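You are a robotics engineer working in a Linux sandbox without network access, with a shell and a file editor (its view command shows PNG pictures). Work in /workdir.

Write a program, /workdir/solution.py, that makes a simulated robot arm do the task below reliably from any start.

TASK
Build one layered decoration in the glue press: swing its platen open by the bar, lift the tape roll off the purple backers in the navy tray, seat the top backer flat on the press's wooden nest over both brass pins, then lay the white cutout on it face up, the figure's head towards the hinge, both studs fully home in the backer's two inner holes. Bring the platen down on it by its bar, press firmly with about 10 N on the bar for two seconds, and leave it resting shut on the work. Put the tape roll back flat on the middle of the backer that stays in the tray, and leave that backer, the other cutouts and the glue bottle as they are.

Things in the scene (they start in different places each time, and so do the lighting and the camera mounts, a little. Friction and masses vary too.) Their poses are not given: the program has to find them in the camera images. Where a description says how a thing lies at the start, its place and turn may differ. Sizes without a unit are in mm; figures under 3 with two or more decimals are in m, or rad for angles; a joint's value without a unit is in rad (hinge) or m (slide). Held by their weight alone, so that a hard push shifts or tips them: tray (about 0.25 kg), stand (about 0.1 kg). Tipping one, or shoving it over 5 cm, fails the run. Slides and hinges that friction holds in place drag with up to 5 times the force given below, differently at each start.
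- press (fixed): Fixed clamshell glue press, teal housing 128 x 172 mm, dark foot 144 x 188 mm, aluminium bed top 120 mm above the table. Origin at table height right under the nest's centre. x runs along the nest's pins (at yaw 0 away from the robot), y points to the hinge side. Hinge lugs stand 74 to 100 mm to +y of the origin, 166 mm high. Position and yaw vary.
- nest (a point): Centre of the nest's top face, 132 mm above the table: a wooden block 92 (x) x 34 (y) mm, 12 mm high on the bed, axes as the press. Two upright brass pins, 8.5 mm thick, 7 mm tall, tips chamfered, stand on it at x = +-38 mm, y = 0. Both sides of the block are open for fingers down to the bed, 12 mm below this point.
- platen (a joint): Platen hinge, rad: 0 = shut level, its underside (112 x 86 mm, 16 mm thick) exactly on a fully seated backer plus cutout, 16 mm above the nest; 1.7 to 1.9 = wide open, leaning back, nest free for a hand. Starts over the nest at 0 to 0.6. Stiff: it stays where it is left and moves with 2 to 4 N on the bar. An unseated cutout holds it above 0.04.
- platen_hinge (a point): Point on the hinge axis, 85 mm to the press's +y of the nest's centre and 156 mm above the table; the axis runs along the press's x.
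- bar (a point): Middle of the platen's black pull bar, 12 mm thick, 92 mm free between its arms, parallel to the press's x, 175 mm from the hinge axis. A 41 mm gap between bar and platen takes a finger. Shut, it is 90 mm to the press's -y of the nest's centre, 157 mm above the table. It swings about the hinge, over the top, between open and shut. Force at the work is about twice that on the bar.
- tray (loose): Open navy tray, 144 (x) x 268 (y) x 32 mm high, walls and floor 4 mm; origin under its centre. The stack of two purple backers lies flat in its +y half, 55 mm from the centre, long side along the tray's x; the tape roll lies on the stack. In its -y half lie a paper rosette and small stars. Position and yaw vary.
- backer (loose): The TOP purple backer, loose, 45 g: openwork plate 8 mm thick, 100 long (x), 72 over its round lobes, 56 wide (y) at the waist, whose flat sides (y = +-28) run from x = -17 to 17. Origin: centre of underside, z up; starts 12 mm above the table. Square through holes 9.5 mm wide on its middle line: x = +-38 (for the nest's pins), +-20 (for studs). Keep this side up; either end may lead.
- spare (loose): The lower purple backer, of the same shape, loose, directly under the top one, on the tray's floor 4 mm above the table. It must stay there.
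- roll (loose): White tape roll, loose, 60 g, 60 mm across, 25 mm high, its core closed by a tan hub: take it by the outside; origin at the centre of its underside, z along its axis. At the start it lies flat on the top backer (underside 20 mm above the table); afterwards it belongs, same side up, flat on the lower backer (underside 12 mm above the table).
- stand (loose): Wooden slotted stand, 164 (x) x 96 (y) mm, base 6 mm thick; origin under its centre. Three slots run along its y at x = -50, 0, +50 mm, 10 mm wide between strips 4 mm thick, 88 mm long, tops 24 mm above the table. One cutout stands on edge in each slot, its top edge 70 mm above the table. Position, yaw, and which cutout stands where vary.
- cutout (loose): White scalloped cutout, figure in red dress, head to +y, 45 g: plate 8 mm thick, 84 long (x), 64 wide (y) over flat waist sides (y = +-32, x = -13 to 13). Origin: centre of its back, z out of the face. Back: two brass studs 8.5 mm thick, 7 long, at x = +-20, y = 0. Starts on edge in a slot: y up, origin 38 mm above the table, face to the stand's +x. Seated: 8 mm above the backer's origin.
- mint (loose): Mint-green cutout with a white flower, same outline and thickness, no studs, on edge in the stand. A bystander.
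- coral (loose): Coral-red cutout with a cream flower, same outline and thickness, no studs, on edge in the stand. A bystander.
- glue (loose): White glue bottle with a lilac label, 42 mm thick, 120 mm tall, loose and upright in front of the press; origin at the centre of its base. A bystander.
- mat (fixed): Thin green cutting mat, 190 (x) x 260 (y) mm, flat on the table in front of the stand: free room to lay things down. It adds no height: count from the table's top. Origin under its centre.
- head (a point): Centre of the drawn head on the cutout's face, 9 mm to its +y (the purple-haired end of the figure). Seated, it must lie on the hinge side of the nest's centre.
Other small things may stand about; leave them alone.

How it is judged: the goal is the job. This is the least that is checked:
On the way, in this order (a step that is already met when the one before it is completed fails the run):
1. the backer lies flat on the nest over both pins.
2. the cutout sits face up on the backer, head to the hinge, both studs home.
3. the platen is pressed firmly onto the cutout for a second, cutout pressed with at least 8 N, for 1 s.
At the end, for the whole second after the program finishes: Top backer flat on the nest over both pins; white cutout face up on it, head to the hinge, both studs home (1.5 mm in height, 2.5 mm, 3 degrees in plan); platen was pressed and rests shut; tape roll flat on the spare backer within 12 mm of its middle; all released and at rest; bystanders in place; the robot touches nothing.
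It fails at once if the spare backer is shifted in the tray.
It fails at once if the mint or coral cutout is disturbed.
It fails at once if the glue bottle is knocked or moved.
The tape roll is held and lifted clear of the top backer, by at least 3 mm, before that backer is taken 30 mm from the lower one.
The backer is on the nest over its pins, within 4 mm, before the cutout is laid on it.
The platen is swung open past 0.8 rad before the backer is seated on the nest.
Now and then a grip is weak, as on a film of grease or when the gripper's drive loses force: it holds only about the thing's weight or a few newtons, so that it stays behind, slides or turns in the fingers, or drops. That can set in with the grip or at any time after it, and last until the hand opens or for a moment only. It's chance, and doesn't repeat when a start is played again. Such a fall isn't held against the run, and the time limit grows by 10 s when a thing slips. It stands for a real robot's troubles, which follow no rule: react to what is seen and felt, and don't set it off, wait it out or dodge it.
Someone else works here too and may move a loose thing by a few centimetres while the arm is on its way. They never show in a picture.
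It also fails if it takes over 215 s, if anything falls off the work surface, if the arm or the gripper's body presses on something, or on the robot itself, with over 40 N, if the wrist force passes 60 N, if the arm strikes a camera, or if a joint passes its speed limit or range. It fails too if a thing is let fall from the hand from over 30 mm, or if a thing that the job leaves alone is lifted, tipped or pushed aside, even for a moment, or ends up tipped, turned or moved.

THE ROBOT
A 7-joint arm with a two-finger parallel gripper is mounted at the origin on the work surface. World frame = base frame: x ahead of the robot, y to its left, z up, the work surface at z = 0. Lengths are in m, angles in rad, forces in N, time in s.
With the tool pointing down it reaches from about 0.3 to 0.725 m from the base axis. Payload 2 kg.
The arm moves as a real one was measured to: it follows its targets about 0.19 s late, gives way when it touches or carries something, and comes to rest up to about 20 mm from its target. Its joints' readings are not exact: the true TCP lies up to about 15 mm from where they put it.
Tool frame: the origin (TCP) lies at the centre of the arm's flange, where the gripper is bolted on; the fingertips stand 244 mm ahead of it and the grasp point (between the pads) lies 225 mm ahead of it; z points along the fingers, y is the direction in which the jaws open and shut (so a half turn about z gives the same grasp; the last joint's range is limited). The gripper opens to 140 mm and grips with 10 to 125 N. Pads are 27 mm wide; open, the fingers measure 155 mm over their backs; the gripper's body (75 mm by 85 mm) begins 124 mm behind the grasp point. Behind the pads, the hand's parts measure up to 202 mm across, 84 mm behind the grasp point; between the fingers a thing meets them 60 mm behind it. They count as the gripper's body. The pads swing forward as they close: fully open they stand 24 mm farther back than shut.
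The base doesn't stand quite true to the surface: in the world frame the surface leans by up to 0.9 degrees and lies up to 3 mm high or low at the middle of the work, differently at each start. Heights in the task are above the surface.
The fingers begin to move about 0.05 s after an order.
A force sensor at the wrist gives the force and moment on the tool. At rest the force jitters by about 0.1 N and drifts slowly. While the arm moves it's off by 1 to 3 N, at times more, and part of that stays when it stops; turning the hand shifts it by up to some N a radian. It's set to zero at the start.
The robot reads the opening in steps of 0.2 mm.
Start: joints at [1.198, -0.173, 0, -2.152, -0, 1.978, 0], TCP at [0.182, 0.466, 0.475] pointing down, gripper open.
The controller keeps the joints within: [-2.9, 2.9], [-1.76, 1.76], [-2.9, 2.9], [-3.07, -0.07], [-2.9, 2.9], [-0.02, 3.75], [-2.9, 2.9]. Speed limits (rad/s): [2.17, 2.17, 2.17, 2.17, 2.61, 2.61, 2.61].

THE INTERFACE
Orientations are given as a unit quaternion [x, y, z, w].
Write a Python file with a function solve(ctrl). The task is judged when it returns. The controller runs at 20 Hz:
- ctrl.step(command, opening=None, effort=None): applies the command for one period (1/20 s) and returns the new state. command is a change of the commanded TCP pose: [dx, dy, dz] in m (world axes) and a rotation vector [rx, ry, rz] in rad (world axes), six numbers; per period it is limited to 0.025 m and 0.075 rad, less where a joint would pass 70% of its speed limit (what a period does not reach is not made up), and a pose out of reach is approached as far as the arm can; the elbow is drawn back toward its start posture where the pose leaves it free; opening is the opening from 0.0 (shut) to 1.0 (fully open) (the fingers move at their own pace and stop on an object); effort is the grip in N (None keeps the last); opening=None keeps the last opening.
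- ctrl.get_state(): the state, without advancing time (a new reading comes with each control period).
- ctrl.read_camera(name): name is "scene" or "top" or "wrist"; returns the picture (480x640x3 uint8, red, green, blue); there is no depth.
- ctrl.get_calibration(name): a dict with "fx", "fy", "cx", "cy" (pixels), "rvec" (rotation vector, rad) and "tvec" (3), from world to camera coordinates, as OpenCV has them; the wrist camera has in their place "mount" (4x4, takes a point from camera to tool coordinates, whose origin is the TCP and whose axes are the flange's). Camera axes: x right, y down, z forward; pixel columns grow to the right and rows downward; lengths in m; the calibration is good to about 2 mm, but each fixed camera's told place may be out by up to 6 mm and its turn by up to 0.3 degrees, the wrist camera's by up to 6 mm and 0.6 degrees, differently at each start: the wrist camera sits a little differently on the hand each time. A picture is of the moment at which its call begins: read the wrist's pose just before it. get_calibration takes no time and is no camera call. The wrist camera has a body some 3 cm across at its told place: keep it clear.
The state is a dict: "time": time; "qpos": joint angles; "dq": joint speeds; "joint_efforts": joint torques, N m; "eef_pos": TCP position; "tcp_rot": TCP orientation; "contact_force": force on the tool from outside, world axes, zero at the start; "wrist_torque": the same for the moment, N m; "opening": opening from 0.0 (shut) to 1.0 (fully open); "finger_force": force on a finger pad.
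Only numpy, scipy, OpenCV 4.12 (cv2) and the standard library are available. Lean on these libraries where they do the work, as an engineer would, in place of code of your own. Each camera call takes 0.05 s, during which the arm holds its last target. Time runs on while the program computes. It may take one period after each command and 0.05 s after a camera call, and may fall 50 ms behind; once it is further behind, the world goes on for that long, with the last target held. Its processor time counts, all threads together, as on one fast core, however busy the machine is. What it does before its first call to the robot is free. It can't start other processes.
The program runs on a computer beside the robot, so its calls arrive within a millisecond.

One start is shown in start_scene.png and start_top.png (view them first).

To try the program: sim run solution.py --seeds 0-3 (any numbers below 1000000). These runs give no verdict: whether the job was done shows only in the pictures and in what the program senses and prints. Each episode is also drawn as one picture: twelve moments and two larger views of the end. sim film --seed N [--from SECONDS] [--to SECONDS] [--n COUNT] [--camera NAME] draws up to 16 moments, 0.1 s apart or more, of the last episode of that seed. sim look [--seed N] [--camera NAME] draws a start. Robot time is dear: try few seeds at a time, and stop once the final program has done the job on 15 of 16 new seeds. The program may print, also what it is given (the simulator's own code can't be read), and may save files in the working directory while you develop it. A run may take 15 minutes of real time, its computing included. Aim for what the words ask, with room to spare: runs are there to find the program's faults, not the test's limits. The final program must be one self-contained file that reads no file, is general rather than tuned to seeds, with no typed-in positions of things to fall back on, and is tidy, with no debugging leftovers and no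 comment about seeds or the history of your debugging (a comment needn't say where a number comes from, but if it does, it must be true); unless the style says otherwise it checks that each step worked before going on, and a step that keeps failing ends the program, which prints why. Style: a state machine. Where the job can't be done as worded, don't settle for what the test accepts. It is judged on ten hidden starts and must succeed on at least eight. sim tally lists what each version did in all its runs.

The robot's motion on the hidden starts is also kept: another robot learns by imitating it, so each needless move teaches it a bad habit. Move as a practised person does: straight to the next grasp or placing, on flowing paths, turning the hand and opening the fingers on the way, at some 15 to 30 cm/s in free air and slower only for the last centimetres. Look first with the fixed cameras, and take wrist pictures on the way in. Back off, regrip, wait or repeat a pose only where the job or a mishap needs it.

View /workdir/start_scene.png

View /workdir/start_top.png

```bash
cd /workdir; ls -la; sim --help; sim run --help; sim look --help; sim film --help; nproc; python3 -V; python3 -c "import matplotlib, PIL"
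```

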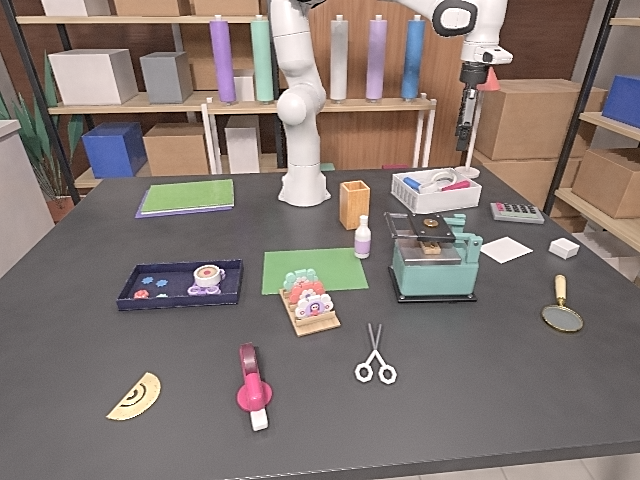

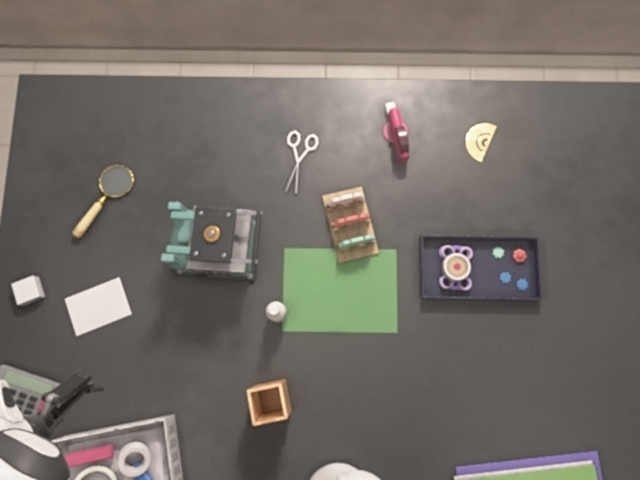

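```text
total 820
drwxr-xr-x  3 agent agent   4096 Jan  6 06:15 .
drwxr-xr-x 23 root  root    4096 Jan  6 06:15 ..
drwxr-xr-x  2 agent agent   4096 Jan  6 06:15 pics
-rw-r--r--  1 agent agent 458447 Jan  1  1970 start_scene.png
-rw-r--r--  1 agent agent 365210 Jan  1  1970 start_top.png
usage: sim [-h] {run,look,film,tally} ...

positional arguments:
  {run,look,film,tally}

options:
  -h, --help            show this help message and exit
usage: sim run [-h] [--seeds SEEDS] [--film] program

positional arguments:
  program

options:
  -h, --help     show this help message and exit
  --seeds SEEDS
  --film
usage: sim look [-h] [--seed SEED] [--camera CAMERA]

options:
  -h, --help       show this help message and exit
  --seed SEED
  --camera CAMERA
usage: sim film [-h] [--seed SEED] [--from START] [--to STOP] [--n N]
                [--camera CAMERA]

options:
  -h, --help       show this help message and exit
  --seed SEED
  --from START
  --to STOP
  --n N
  --camera CAMERA
4
Python 3.13.15
Traceback (most recent call last):
  File "<string>", line 1, in <module>
    import matplotlib, PIL
ModuleNotFoundError: No module named 'matplotlib'
```

```bash
cd /workdir; mkdir -p data; cat > grab.py <<'E'
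import numpy as np, cv2, pickle, os, time
def solve(ctrl):
    n=len([f for f in os.listdir('data') if f.startswith('start')and f.endswith('pkl')])
    d={'state':ctrl.get_state()}
    for c in ['scene','top','wrist']:
        d[c]=ctrl.read_camera(c); d[c+'_cal']=ctrl.get_calibration(c)
        print(c,d[c+'_cal'])
    print(d['state'])
    import hashlib
    k=hashlib.md5(d['top'].tobytes()).hexdigest()[:6]
    print(k)
    pickle.dump(d,open(f'data/start_{k}.pkl','wb'))
E
time sim run grab.py --seeds 0-1; ls data pics; sim tally
```

```text
seed 0: ran (1.45 s)
  peaks (forces smoothed over 0.04 s; joint_speed as a share of its limit): {'wrist_N': 0.06, 'joint_speed': 0.0}
  printed:
    scene {'fx': 391.34738362476327, 'fy': 391.34738362476327, 'cx': 325.24946712305035, 'cy': 238.44783622199625, 'rvec': array([ 1.63930073,  1.51913593, -0.84519241]), 'tvec': array([-0.0725821 , -0.13265639,  1.39524929])}
    top {'fx': 564.5787336358857, 'fy': 564.5787336358857, 'cx': 327.9055960026626, 'cy': 233.07321077264044, 'rvec': array([ 2.11388334, -2.13065773,  0.18962581]), 'tvec': array([0.01638196, 0.55826966, 1.20509467])}
    wrist {'fx': 364.9651387049482, 'fy': 364.9651387049482, 'cx': 323.9614965375215, 'cy': 239.30054886401646, 'mount': array([[ 1.31856057e-04,  9.78271328e-01,  2.07328703e-01,
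            -6.86895797e-02],
           [-9.99999873e-01,  2.82160912e-05,  5.02839430e-04,
            -1.36528877e-02],
           [ 4.86063392e-04, -2.07328743e-01,  9.78271208e-01,
             2.04519799e-02],
           [ 0.00000000e+00,  0.00000000e+00,  0.00000000e+00,
             1.00000000e+00]])}
    {'time': 0.0, 'qpos': array([ 1.19799238e+00, -1.70591410e-01,  1.48282849e-05, -2.15259602e+00,
           -1.81211885e-07,  1.97839142e+00,  1.45444001e-05]), 'dq': array([-0.00373612, -0.00172983, -0.00304186, -0.0004202 ,  0.00180478,
            0.00558816,  0.00051138]), 'joint_efforts': array([ -0.10247881, -26.46537045,  -0.28043195,  24.15071736,
             0.64201118,   2.6127843 ,  -0.02742178]), 'eef_pos': array([0.18219274, 0.46587695, 0.47326677]), 'tcp_rot': array([ 0.82590061,  0.56381285, -0.0014913 ,  0.00101971]), 'contact_force': array([0., 0., 0.]), 'wrist_torque': array([-0.00152784, -0.00098826, -0.00229811]), 'finger_force': 0.0, 'opening': 0.9999428571428571}
    b1a308
seed 1: ran (1.45 s)
  peaks (forces smoothed over 0.04 s; joint_speed as a share of its limit): {'wrist_N': 0.03, 'joint_speed': 0.0}
  printed:
    scene {'fx': 391.34738362476327, 'fy': 391.34738362476327, 'cx': 325.24946712305035, 'cy': 238.44783622199625, 'rvec': array([ 1.63492363,  1.45006097, -0.85977528]), 'tvec': array([-0.10227849, -0.11502006,  1.38360633])}
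    top {'fx': 564.5787336358857, 'fy': 564.5787336358857, 'cx': 327.9055960026626, 'cy': 233.07321077264044, 'rvec': array([ 2.10469174, -2.14761702,  0.19035005]), 'tvec': array([0.03898034, 0.55526597, 1.22816025])}
    wrist {'fx': 364.9651387049482, 'fy': 364.9651387049482, 'cx': 323.9614965375215, 'cy': 239.30054886401646, 'mount': array([[ 1.31856057e-04,  9.78271328e-01,  2.07328703e-01,
            -6.86898826e-02],
           [-9.99999873e-01,  2.82160912e-05,  5.02839430e-04,
            -1.36503982e-02],
           [ 4.86063392e-04, -2.07328743e-01,  9.78271208e-01,
             2.04530638e-02],
           [ 0.00000000e+00,  0.00000000e+00,  0.00000000e+00,
             1.00000000e+00]])}
    {'time': 0.0, 'qpos': array([ 1.19800165e+00, -1.70541425e-01,  1.69162006e-06, -2.15258590e+00,
            2.41713570e-06,  1.97842342e+00, -3.91247142e-06]), 'dq': array([-0.00321481, -0.00025414,  0.00371925,  0.00348689,  0.0021762 ,
            0.00275002,  0.00167423]), 'joint_efforts': array([ -0.3235152 , -26.0755792 ,  -0.52535204,  24.25036674,
             0.65689157,   2.65281533,  -0.02674249]), 'eef_pos': array([0.18219908, 0.46588769, 0.47324934]), 'tcp_rot': array([ 0.82589673,  0.56381852, -0.00149586,  0.00102001]), 'contact_force': array([0., 0., 0.]), 'wrist_torque': array([ 0.0022678 , -0.00518863,  0.00153511]), 'finger_force': 0.0, 'opening': 0.9999428571428571}
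    06f541
2 run
data:
start_06f541.pkl
start_b1a308.pkl

pics:
version 1, grab.py: 2 runs, on seeds 0-1; peak wrist force 0 N, highest fall 0 mm, largest shift of a thing to be left alone 0 mm
The program as it stands hasn't run.

real	0m19.453s
user	0m0.065s
sys	0m0.020s
```

```bash
cd /workdir; sed -i '/print(c,/d;/print(d\[/d' grab.py; time sim run grab.py --seeds 2-11 | grep -v peaks; sim look --seed 0 --camera top; sim look --seed 0; ls pics
```

```text
seed 2: ran (1.45 s)
  printed:
    f95d26
seed 3: ran (1.45 s)
  printed:
    28806a
seed 4: ran (1.45 s)
  printed:
    1f0fb9
seed 5: ran (1.45 s)
  printed:
    fb6539
seed 6: ran (1.45 s)
  printed:
    98541f
seed 7: ran (1.45 s)
  printed:
    5fbda5
seed 8: ran (1.45 s)
  printed:
    cf6505
seed 9: ran (1.45 s)
  printed:
    853568
seed 10: ran (1.45 s)
  printed:
    f53728
seed 11: ran (1.45 s)
  printed:
    394ab0
10 run
picture: /workdir/pics/look_1.png
picture: /workdir/pics/look_2.png
look_1.png
look_2.png

real	0m46.196s
user	0m0.070s
sys	0m0.010s
```

```bash
cd /workdir; i=0; for k in b1a308 06f541 f95d26 28806a 1f0fb9 fb6539 98541f 5fbda5 cf6505 853568 f53728 394ab0; do mv data/start_$k.pkl data/s$i.pkl; i=$((i+1)); done
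cat > m.py <<'E'
import pickle,cv2,numpy as np
D=[pickle.load(open(f'data/s{i}.pkl','rb')) for i in range(12)]
for c in ['top','scene']:
    ims=[d[c][:,:,::-1] for d in D]
    if c=='top': ims=[i[100:400,100:620] for i in ims]
    else: ims=[i[150:400,60:580] for i in ims]
    cv2.imwrite(f'pics/all_{c}.png',np.vstack([np.hstack(ims[i*3:i*3+3]) for i in range(4)]))
cv2.imwrite('pics/w.png',np.hstack([D[0]['wrist'],D[1]['wrist']])[:,:,::-1])
from scipy.spatial.transform import Rotation as R
for d in D:
  for c in ['top','scene']:
    k=d[c+'_cal'];print(c,-R.from_rotvec(k['rvec']).inv().apply(k['tvec']).round(3),end=' ')
  print()
E
python3 m.py
```

View /workdir/pics/all_top.png

View /workdir/pics/all_scene.png

View /workdir/pics/w.png

```text
top [0.328 0.006 1.287] scene [ 1.266 -0.043  0.604] 
top [0.327 0.028 1.308] scene [ 1.276 -0.059  0.554] 
top [0.318 0.03  1.31 ] scene [ 1.284 -0.038  0.589] 
top [0.315 0.021 1.306] scene [ 1.276 -0.05   0.598] 
top [0.323 0.017 1.314] scene [ 1.287 -0.02   0.585] 
top [0.321 0.022 1.296] scene [ 1.272 -0.058  0.586] 
top [0.362 0.009 1.303] scene [ 1.274 -0.045  0.589] 
top [0.298 0.002 1.289] scene [ 1.256 -0.062  0.569] 
top [0.349 0.037 1.302] scene [ 1.302 -0.038  0.559] 
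top [0.334 0.033 1.311] scene [ 1.279 -0.028  0.567] 
top [0.361 0.01  1.319] scene [ 1.275 -0.036  0.58 ] 
top [0.31  0.025 1.312] scene [ 1.257 -0.019  0.589]
```

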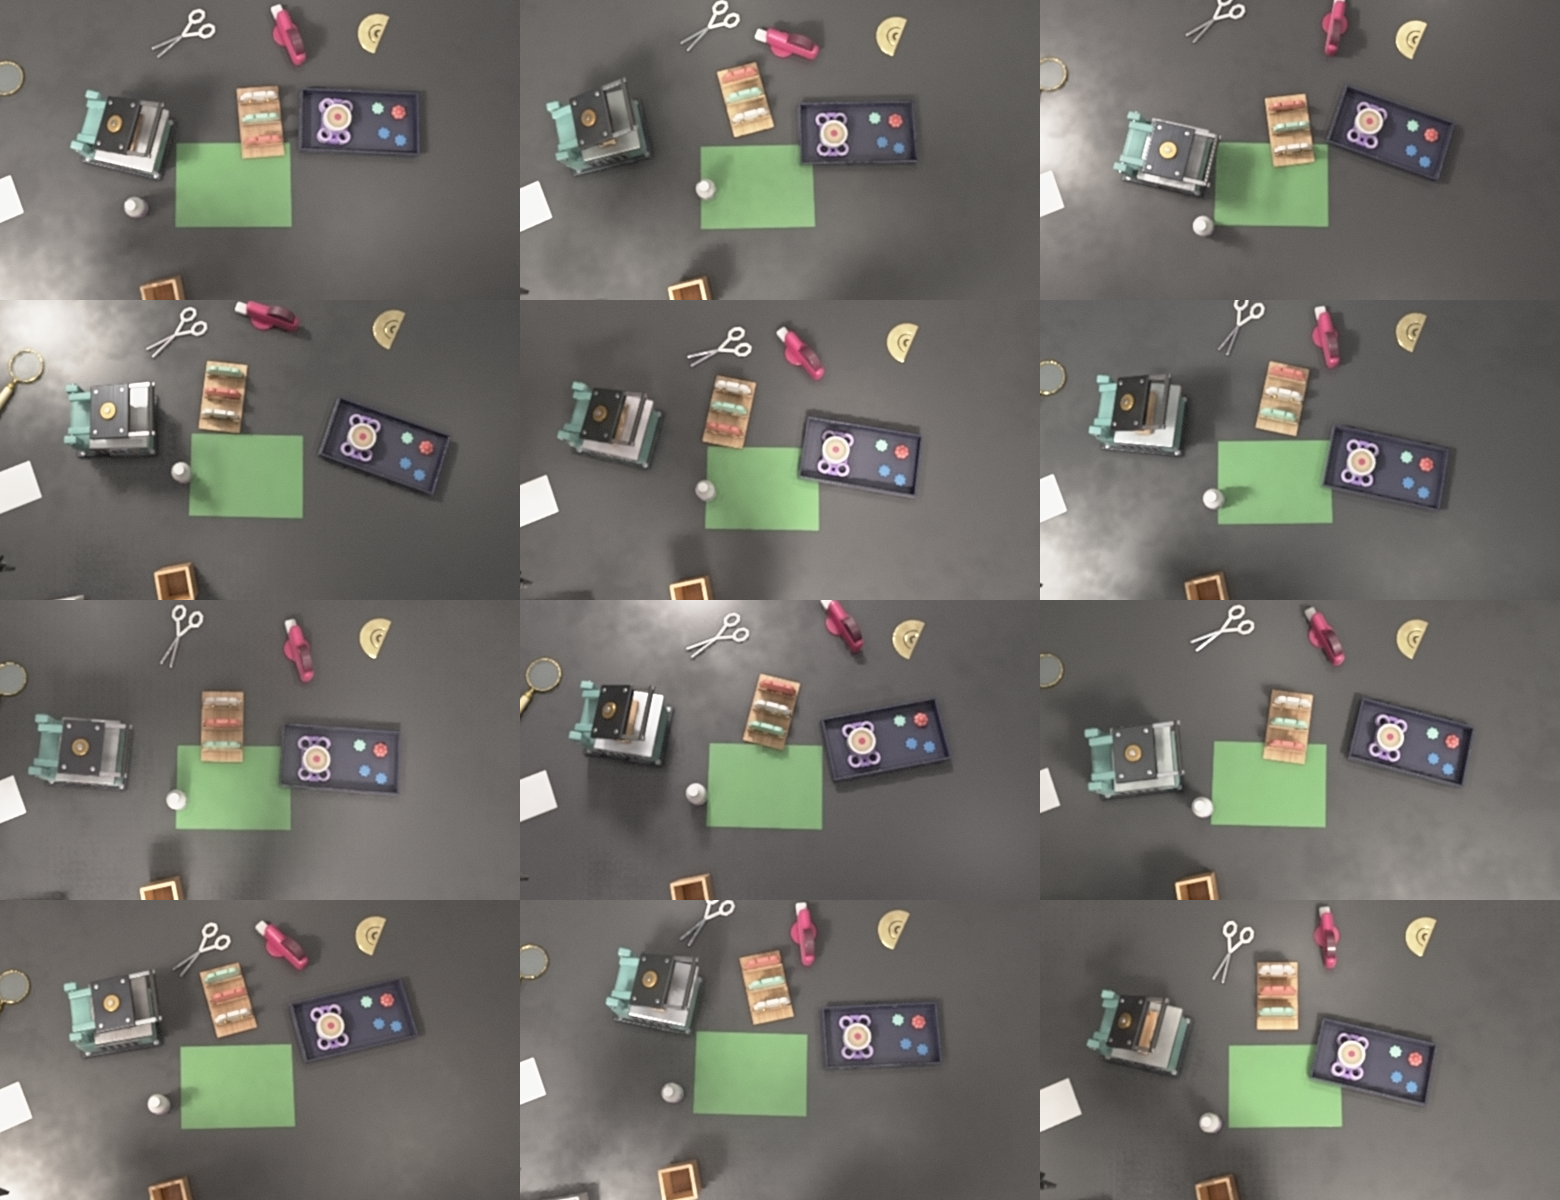

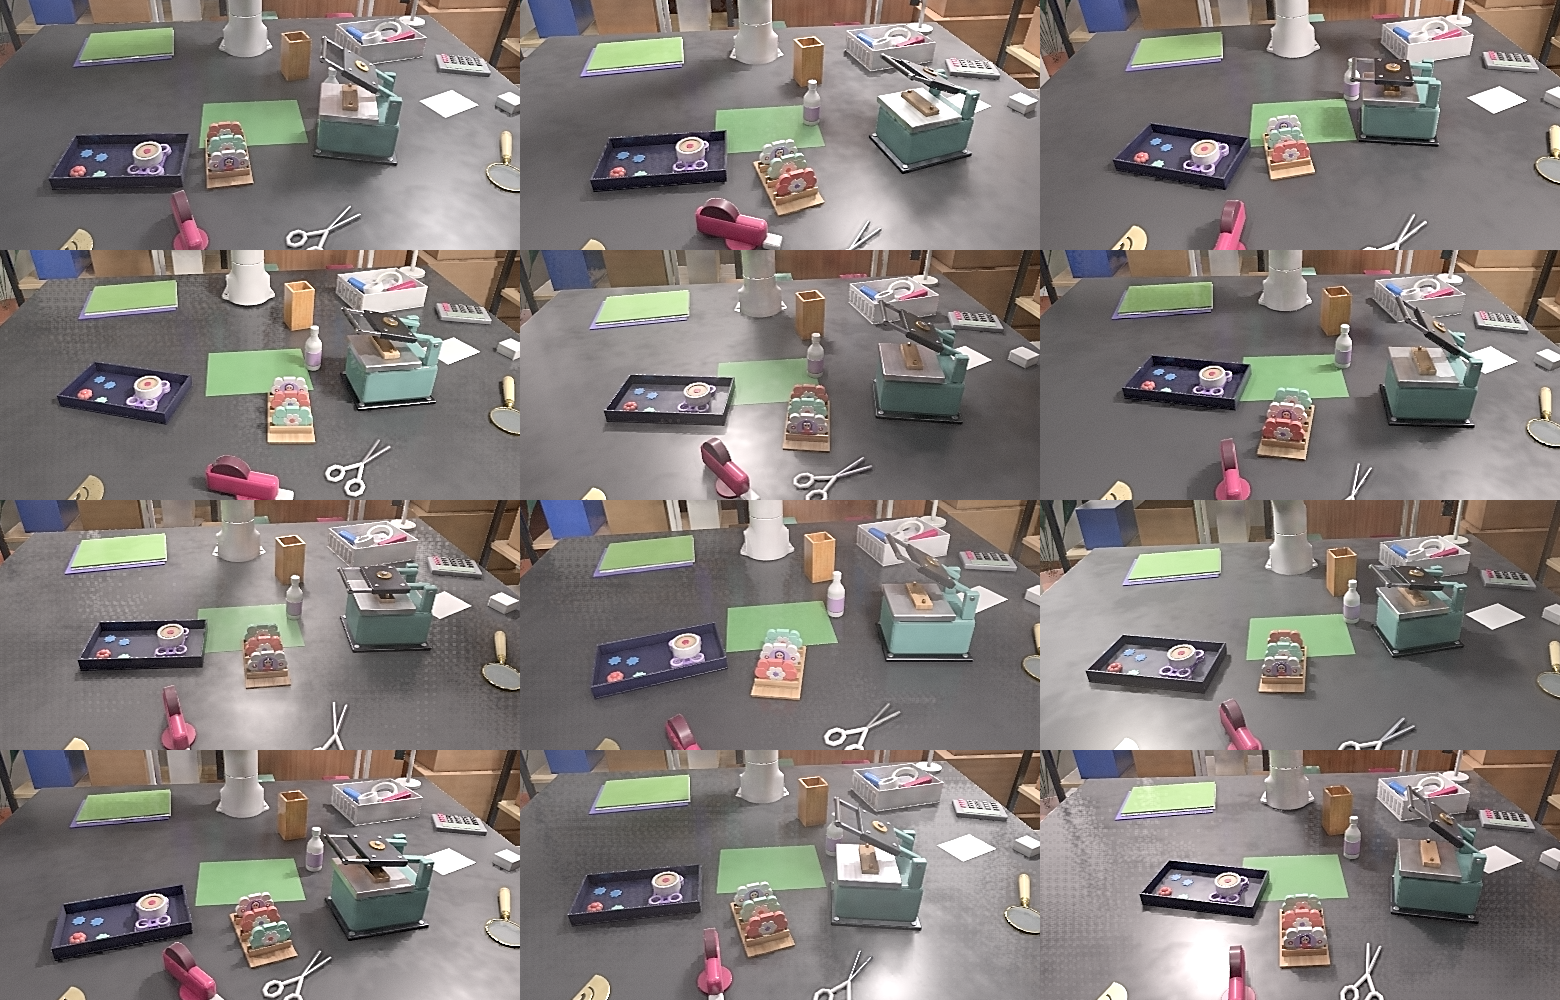

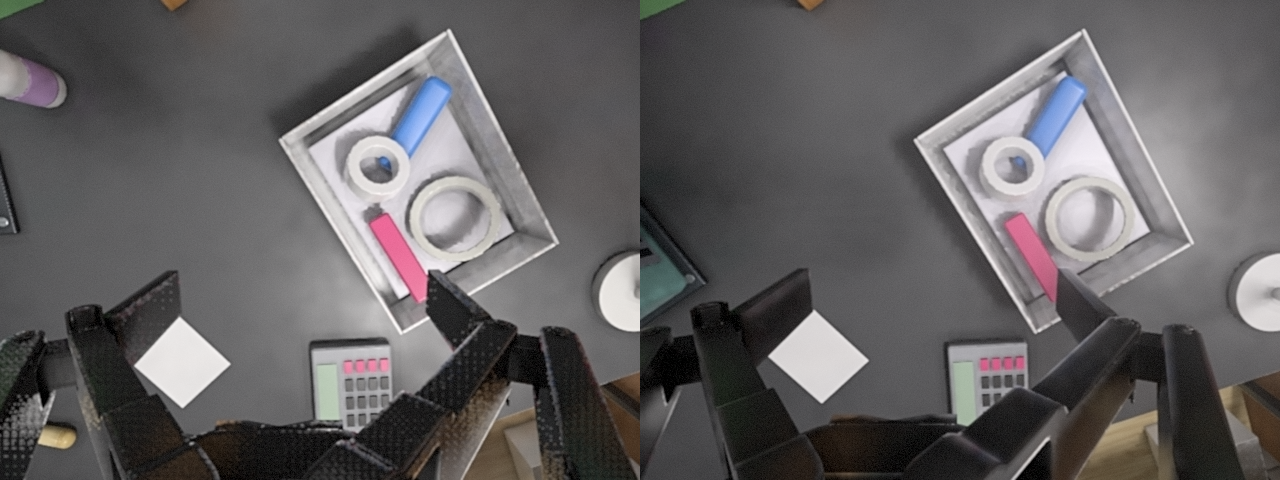

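```bash
cd /workdir; cat > u.py <<'E'
import pickle,cv2,numpy as np
from scipy.spatial.transform import Rotation as R
def load(i): return pickle.load(open(f'data/s{i}.pkl','rb'))
def K(c): return np.array([[c['fx'],0,c['cx']],[0,c['fy'],c['cy']],[0,0,1]])
def rect(img,c,z,x0,x1,y0,y1,res):
    xs=np.arange(x1,x0,-res); ys=np.arange(y1,y0,-res)
    X,Y=np.meshgrid(xs,ys,indexing='ij')
    P=np.stack([X,Y,np.full_like(X,z)],-1).reshape(-1,3)
    p=(R.from_rotvec(c['rvec']).apply(P)+c['tvec'])@K(c).T
    p=(p[:,:2]/p[:,2:]).reshape(*X.shape,2).astype('f4')
    o=cv2.remap(img,p,None,cv2.INTER_CUBIC)
    for x in np.arange(np.ceil(x0*10)/10,x1,.1):
        for y in np.arange(np.ceil(y0*10)/10,y1,.1):
            q=(int((y1-y)/res),int((x1-x)/res)); cv2.drawMarker(o,q,(255,255,0),0,8); cv2.putText(o,f'{x:.1f},{y:.1f}',q,0,.35,(255,255,0))
    return o
E
python3 -c "
from u import *
d=load(0)
cv2.imwrite('pics/a.png',np.vstack([rect(d['top'],d['top_cal'],z,.3,.75,-.45,.45,.0006) for z in (0.03,.14)])[:,:,::-1])"
```

View /workdir/pics/a.png

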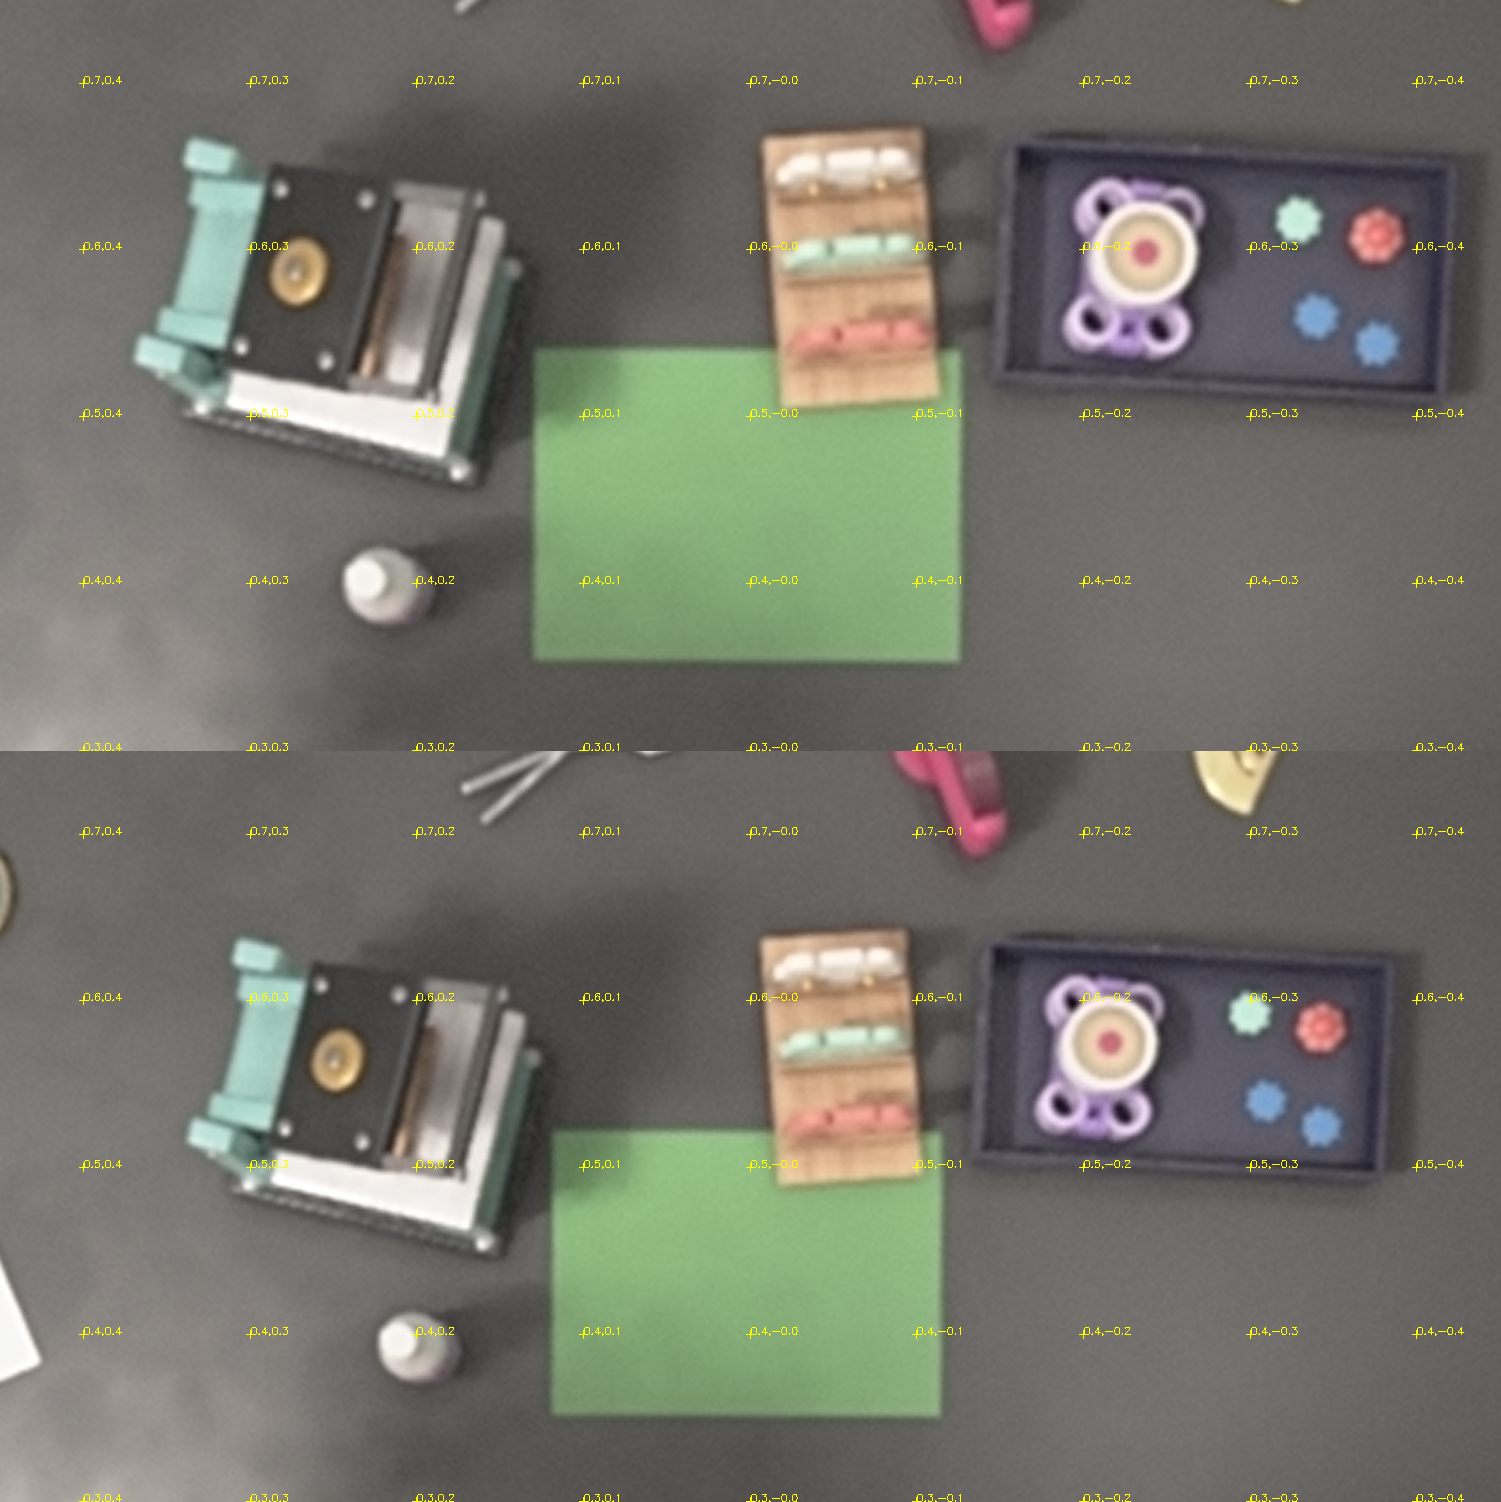

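```bash
cd /workdir; cat > ex.py <<'E'
import numpy as np, cv2, pickle
from scipy.spatial.transform import Rotation as R
def down(yaw): return R.from_euler('z',yaw)*R.from_euler('x',np.pi)
class A:
    def __init__(s,c):
        s.c=c; s.st=c.get_state(); s.p=s.st['eef_pos'].copy(); s.r=R.from_quat(s.st['tcp_rot']); s.log=[]; s.pics=[]
    def step(s,p,r,o=None,e=None):
        s.st=s.c.step(np.r_[p-s.p,(r*s.r.inv()).as_rotvec()],o,e); s.p=p.copy(); s.r=r
        s.log.append(dict(s.st,cp=s.p,cr=r.as_quat()))
    def go(s,tip,r,T,o=None,e=None):
        t0=s.p+s.r.apply([0,0,.244]); r0=s.r; w=(r*r0.inv()).as_rotvec(); n=int(T*20)
        for i in range(1,n+1):
            u=i/n; u=u*u*(3-2*u); rr=R.from_rotvec(w*u)*r0
            s.step(t0+(np.array(tip)-t0)*u-rr.apply([0,0,.244]),rr,o,e)
    def wait(s,T,o=None,e=None):
        for i in range(int(T*20)): s.step(s.p,s.r,o,e)
    def pic(s,name,cam='wrist'):
        st=s.c.get_state(); s.pics.append(dict(name=name,st=st,img=s.c.read_camera(cam),cal=s.c.get_calibration(cam)))
        print(name,round(st['time'],2),((st['eef_pos']-s.p)*1000).round(1),np.degrees((R.from_quat(st['tcp_rot'])*s.r.inv()).as_rotvec()).round(2),st['contact_force'].round(1),st['qpos'].round(2))
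    def save(s,f): pickle.dump((s.log,s.pics),open(f,'wb'))
E
cat ex.py > e1.py; cat >> e1.py <<'E'
def solve(c):
    a=A(c); a.wait(.3); a.pic('start')
    a.go([.4,.38,.36],down(.5),1.6); a.pic('mov')
    a.go([.54,.2,.32],down(-.22),1.6,.3); a.wait(1); a.pic('press')
    a.go([.595,-.05,.2],down(0),2,.8); a.wait(1); a.pic('stand')
    a.go([.64,-.05,.11],down(0),1); a.wait(1); a.pic('stand2')
    a.go([.595,-.222,.15],down(0),1.5); a.wait(1); a.pic('tray')
    a.go([.595,-.222,.08],down(0),1); a.wait(1); a.pic('tray2')
    a.go([.44,0.0,.1],down(0),2,1); a.wait(1); a.pic('mat1')
    for o in (.6,.46,.4,.1,0): a.wait(1,o); a.pic('mat%g'%o); print(a.st['opening'])
    for ax in range(3):
        d=np.eye(3)[ax]*.0005
        for sg,n in ((1,20),(-1,40),(1,20)):
            for i in range(n): a.step(a.p+sg*d,a.r)
            a.wait(.5)
    a.save('data/e1.pkl')
E
time sim run e1.py --seeds 0
cat > show.py <<'E'
import sys,pickle,cv2,numpy as np
log,pics=pickle.load(open(sys.argv[1],'rb'))
sel=[p for p in pics if len(sys.argv)<3 or p['name'] in sys.argv[2:]]
ims=[cv2.putText(p['img'][:,:,::-1].copy(),p['name'],(5,20),0,.7,(0,255,255),2) for p in sel]
while len(ims)%3: ims.append(ims[0]*0)
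cv2.imwrite('pics/a.png',np.vstack([np.hstack(ims[i:i+3]) for i in range(0,len(ims),3)]))
E
python3 show.py data/e1.pkl
```

View /workdir/pics/a.png

```text
seed 0: ran (40.45 s)
  peaks (forces smoothed over 0.04 s; joint_speed as a share of its limit): {'wrist_N': 1.16, 'joint_speed': 0.25}
  printed:
    start 0.3 [ 0. -0.  0.] [ 0. -0.  0.] [-0.1 -0.  -0. ] [ 1.2  -0.17 -0.   -2.15  0.    1.98  0.  ]
    mov 1.95 [-13.1  -2.6 -10. ] [ 1.37 -0.46  3.33] [ 2.6 -0.7  0. ] [ 0.95 -0.07 -0.17 -1.74 -0.    1.69  0.22]
    press 4.6 [-4.8 -2.6 -3.9] [-0.52  0.46  1.36] [ 2.  -2.3 -0.3] [ 0.56  0.03 -0.21 -1.7  -0.    1.72  0.55]
    stand 7.65 [-2.2  1.6 -2.4] [-0.45  0.72 -0.76] [ 2.1 -2.  -0.2] [ 0.1   0.14 -0.19 -1.86  0.02  1.99 -0.08]
    stand2 9.7 [-5.1  1.8 -3. ] [-0.56  0.51 -0.54] [ 1.8 -2.4  0. ] [ 0.01  0.35 -0.09 -1.81  0.02  2.15 -0.08]
    tray 12.25 [ 1.5  1.2 -9. ] [-0.72 -0.55 -0.86] [ 2.3 -1.9 -0.2] [-0.26  0.3  -0.1  -1.79  0.02  2.1  -0.36]
    tray2 14.3 [ 1.2  1.2 -1.9] [ 0.2   0.68 -0.83] [ 1.7 -1.8  0.1] [-0.3   0.38 -0.06 -1.84  0.02  2.21 -0.36]
    mat1 17.35 [ 4.9 -2.2 -3.4] [0.12 1.09 1.21] [ 2.2 -2.1 -0.3] [-0.1  -0.17  0.09 -2.52  0.02  2.33 -0.04]
    mat0.6 18.4 [ 4.8 -2.  -3.3] [0.36 1.07 1.1 ] [ 2.2 -2.2 -0.4] [-0.07 -0.17  0.07 -2.52  0.02  2.33 -0.04]
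    0.5993142857142857
    mat0.46 19.45 [ 4.8 -1.9 -3.3] [0.53 1.06 1.03] [ 1.9 -2.2 -0.2] [-0.06 -0.17  0.05 -2.52  0.02  2.33 -0.04]
    0.45925714285714286
    mat0.4 20.5 [ 4.8 -1.8 -3.3] [0.65 1.06 0.97] [ 2.4 -2.1 -0.2] [-0.04 -0.17  0.04 -2.52  0.02  2.33 -0.04]
    0.40062857142857144
    mat0.1 21.55 [ 4.8 -1.8 -3.3] [0.73 1.06 0.94] [ 1.9 -1.8 -0.1] [-0.04 -0.17  0.03 -2.52  0.02  2.33 -0.04]
    0.09934285714285714
    mat0 22.6 [ 4.8 -1.7 -3.3] [0.79 1.06 0.91] [ 2.1 -1.8 -0.1] [-0.03 -0.17  0.03 -2.52  0.02  2.33 -0.04]
    0.0
seed 0 drawn, picture: /workdir/pics/film_13_0.png
1 run

real	2m6.085s
user	0m0.091s
sys	0m0.012s
```

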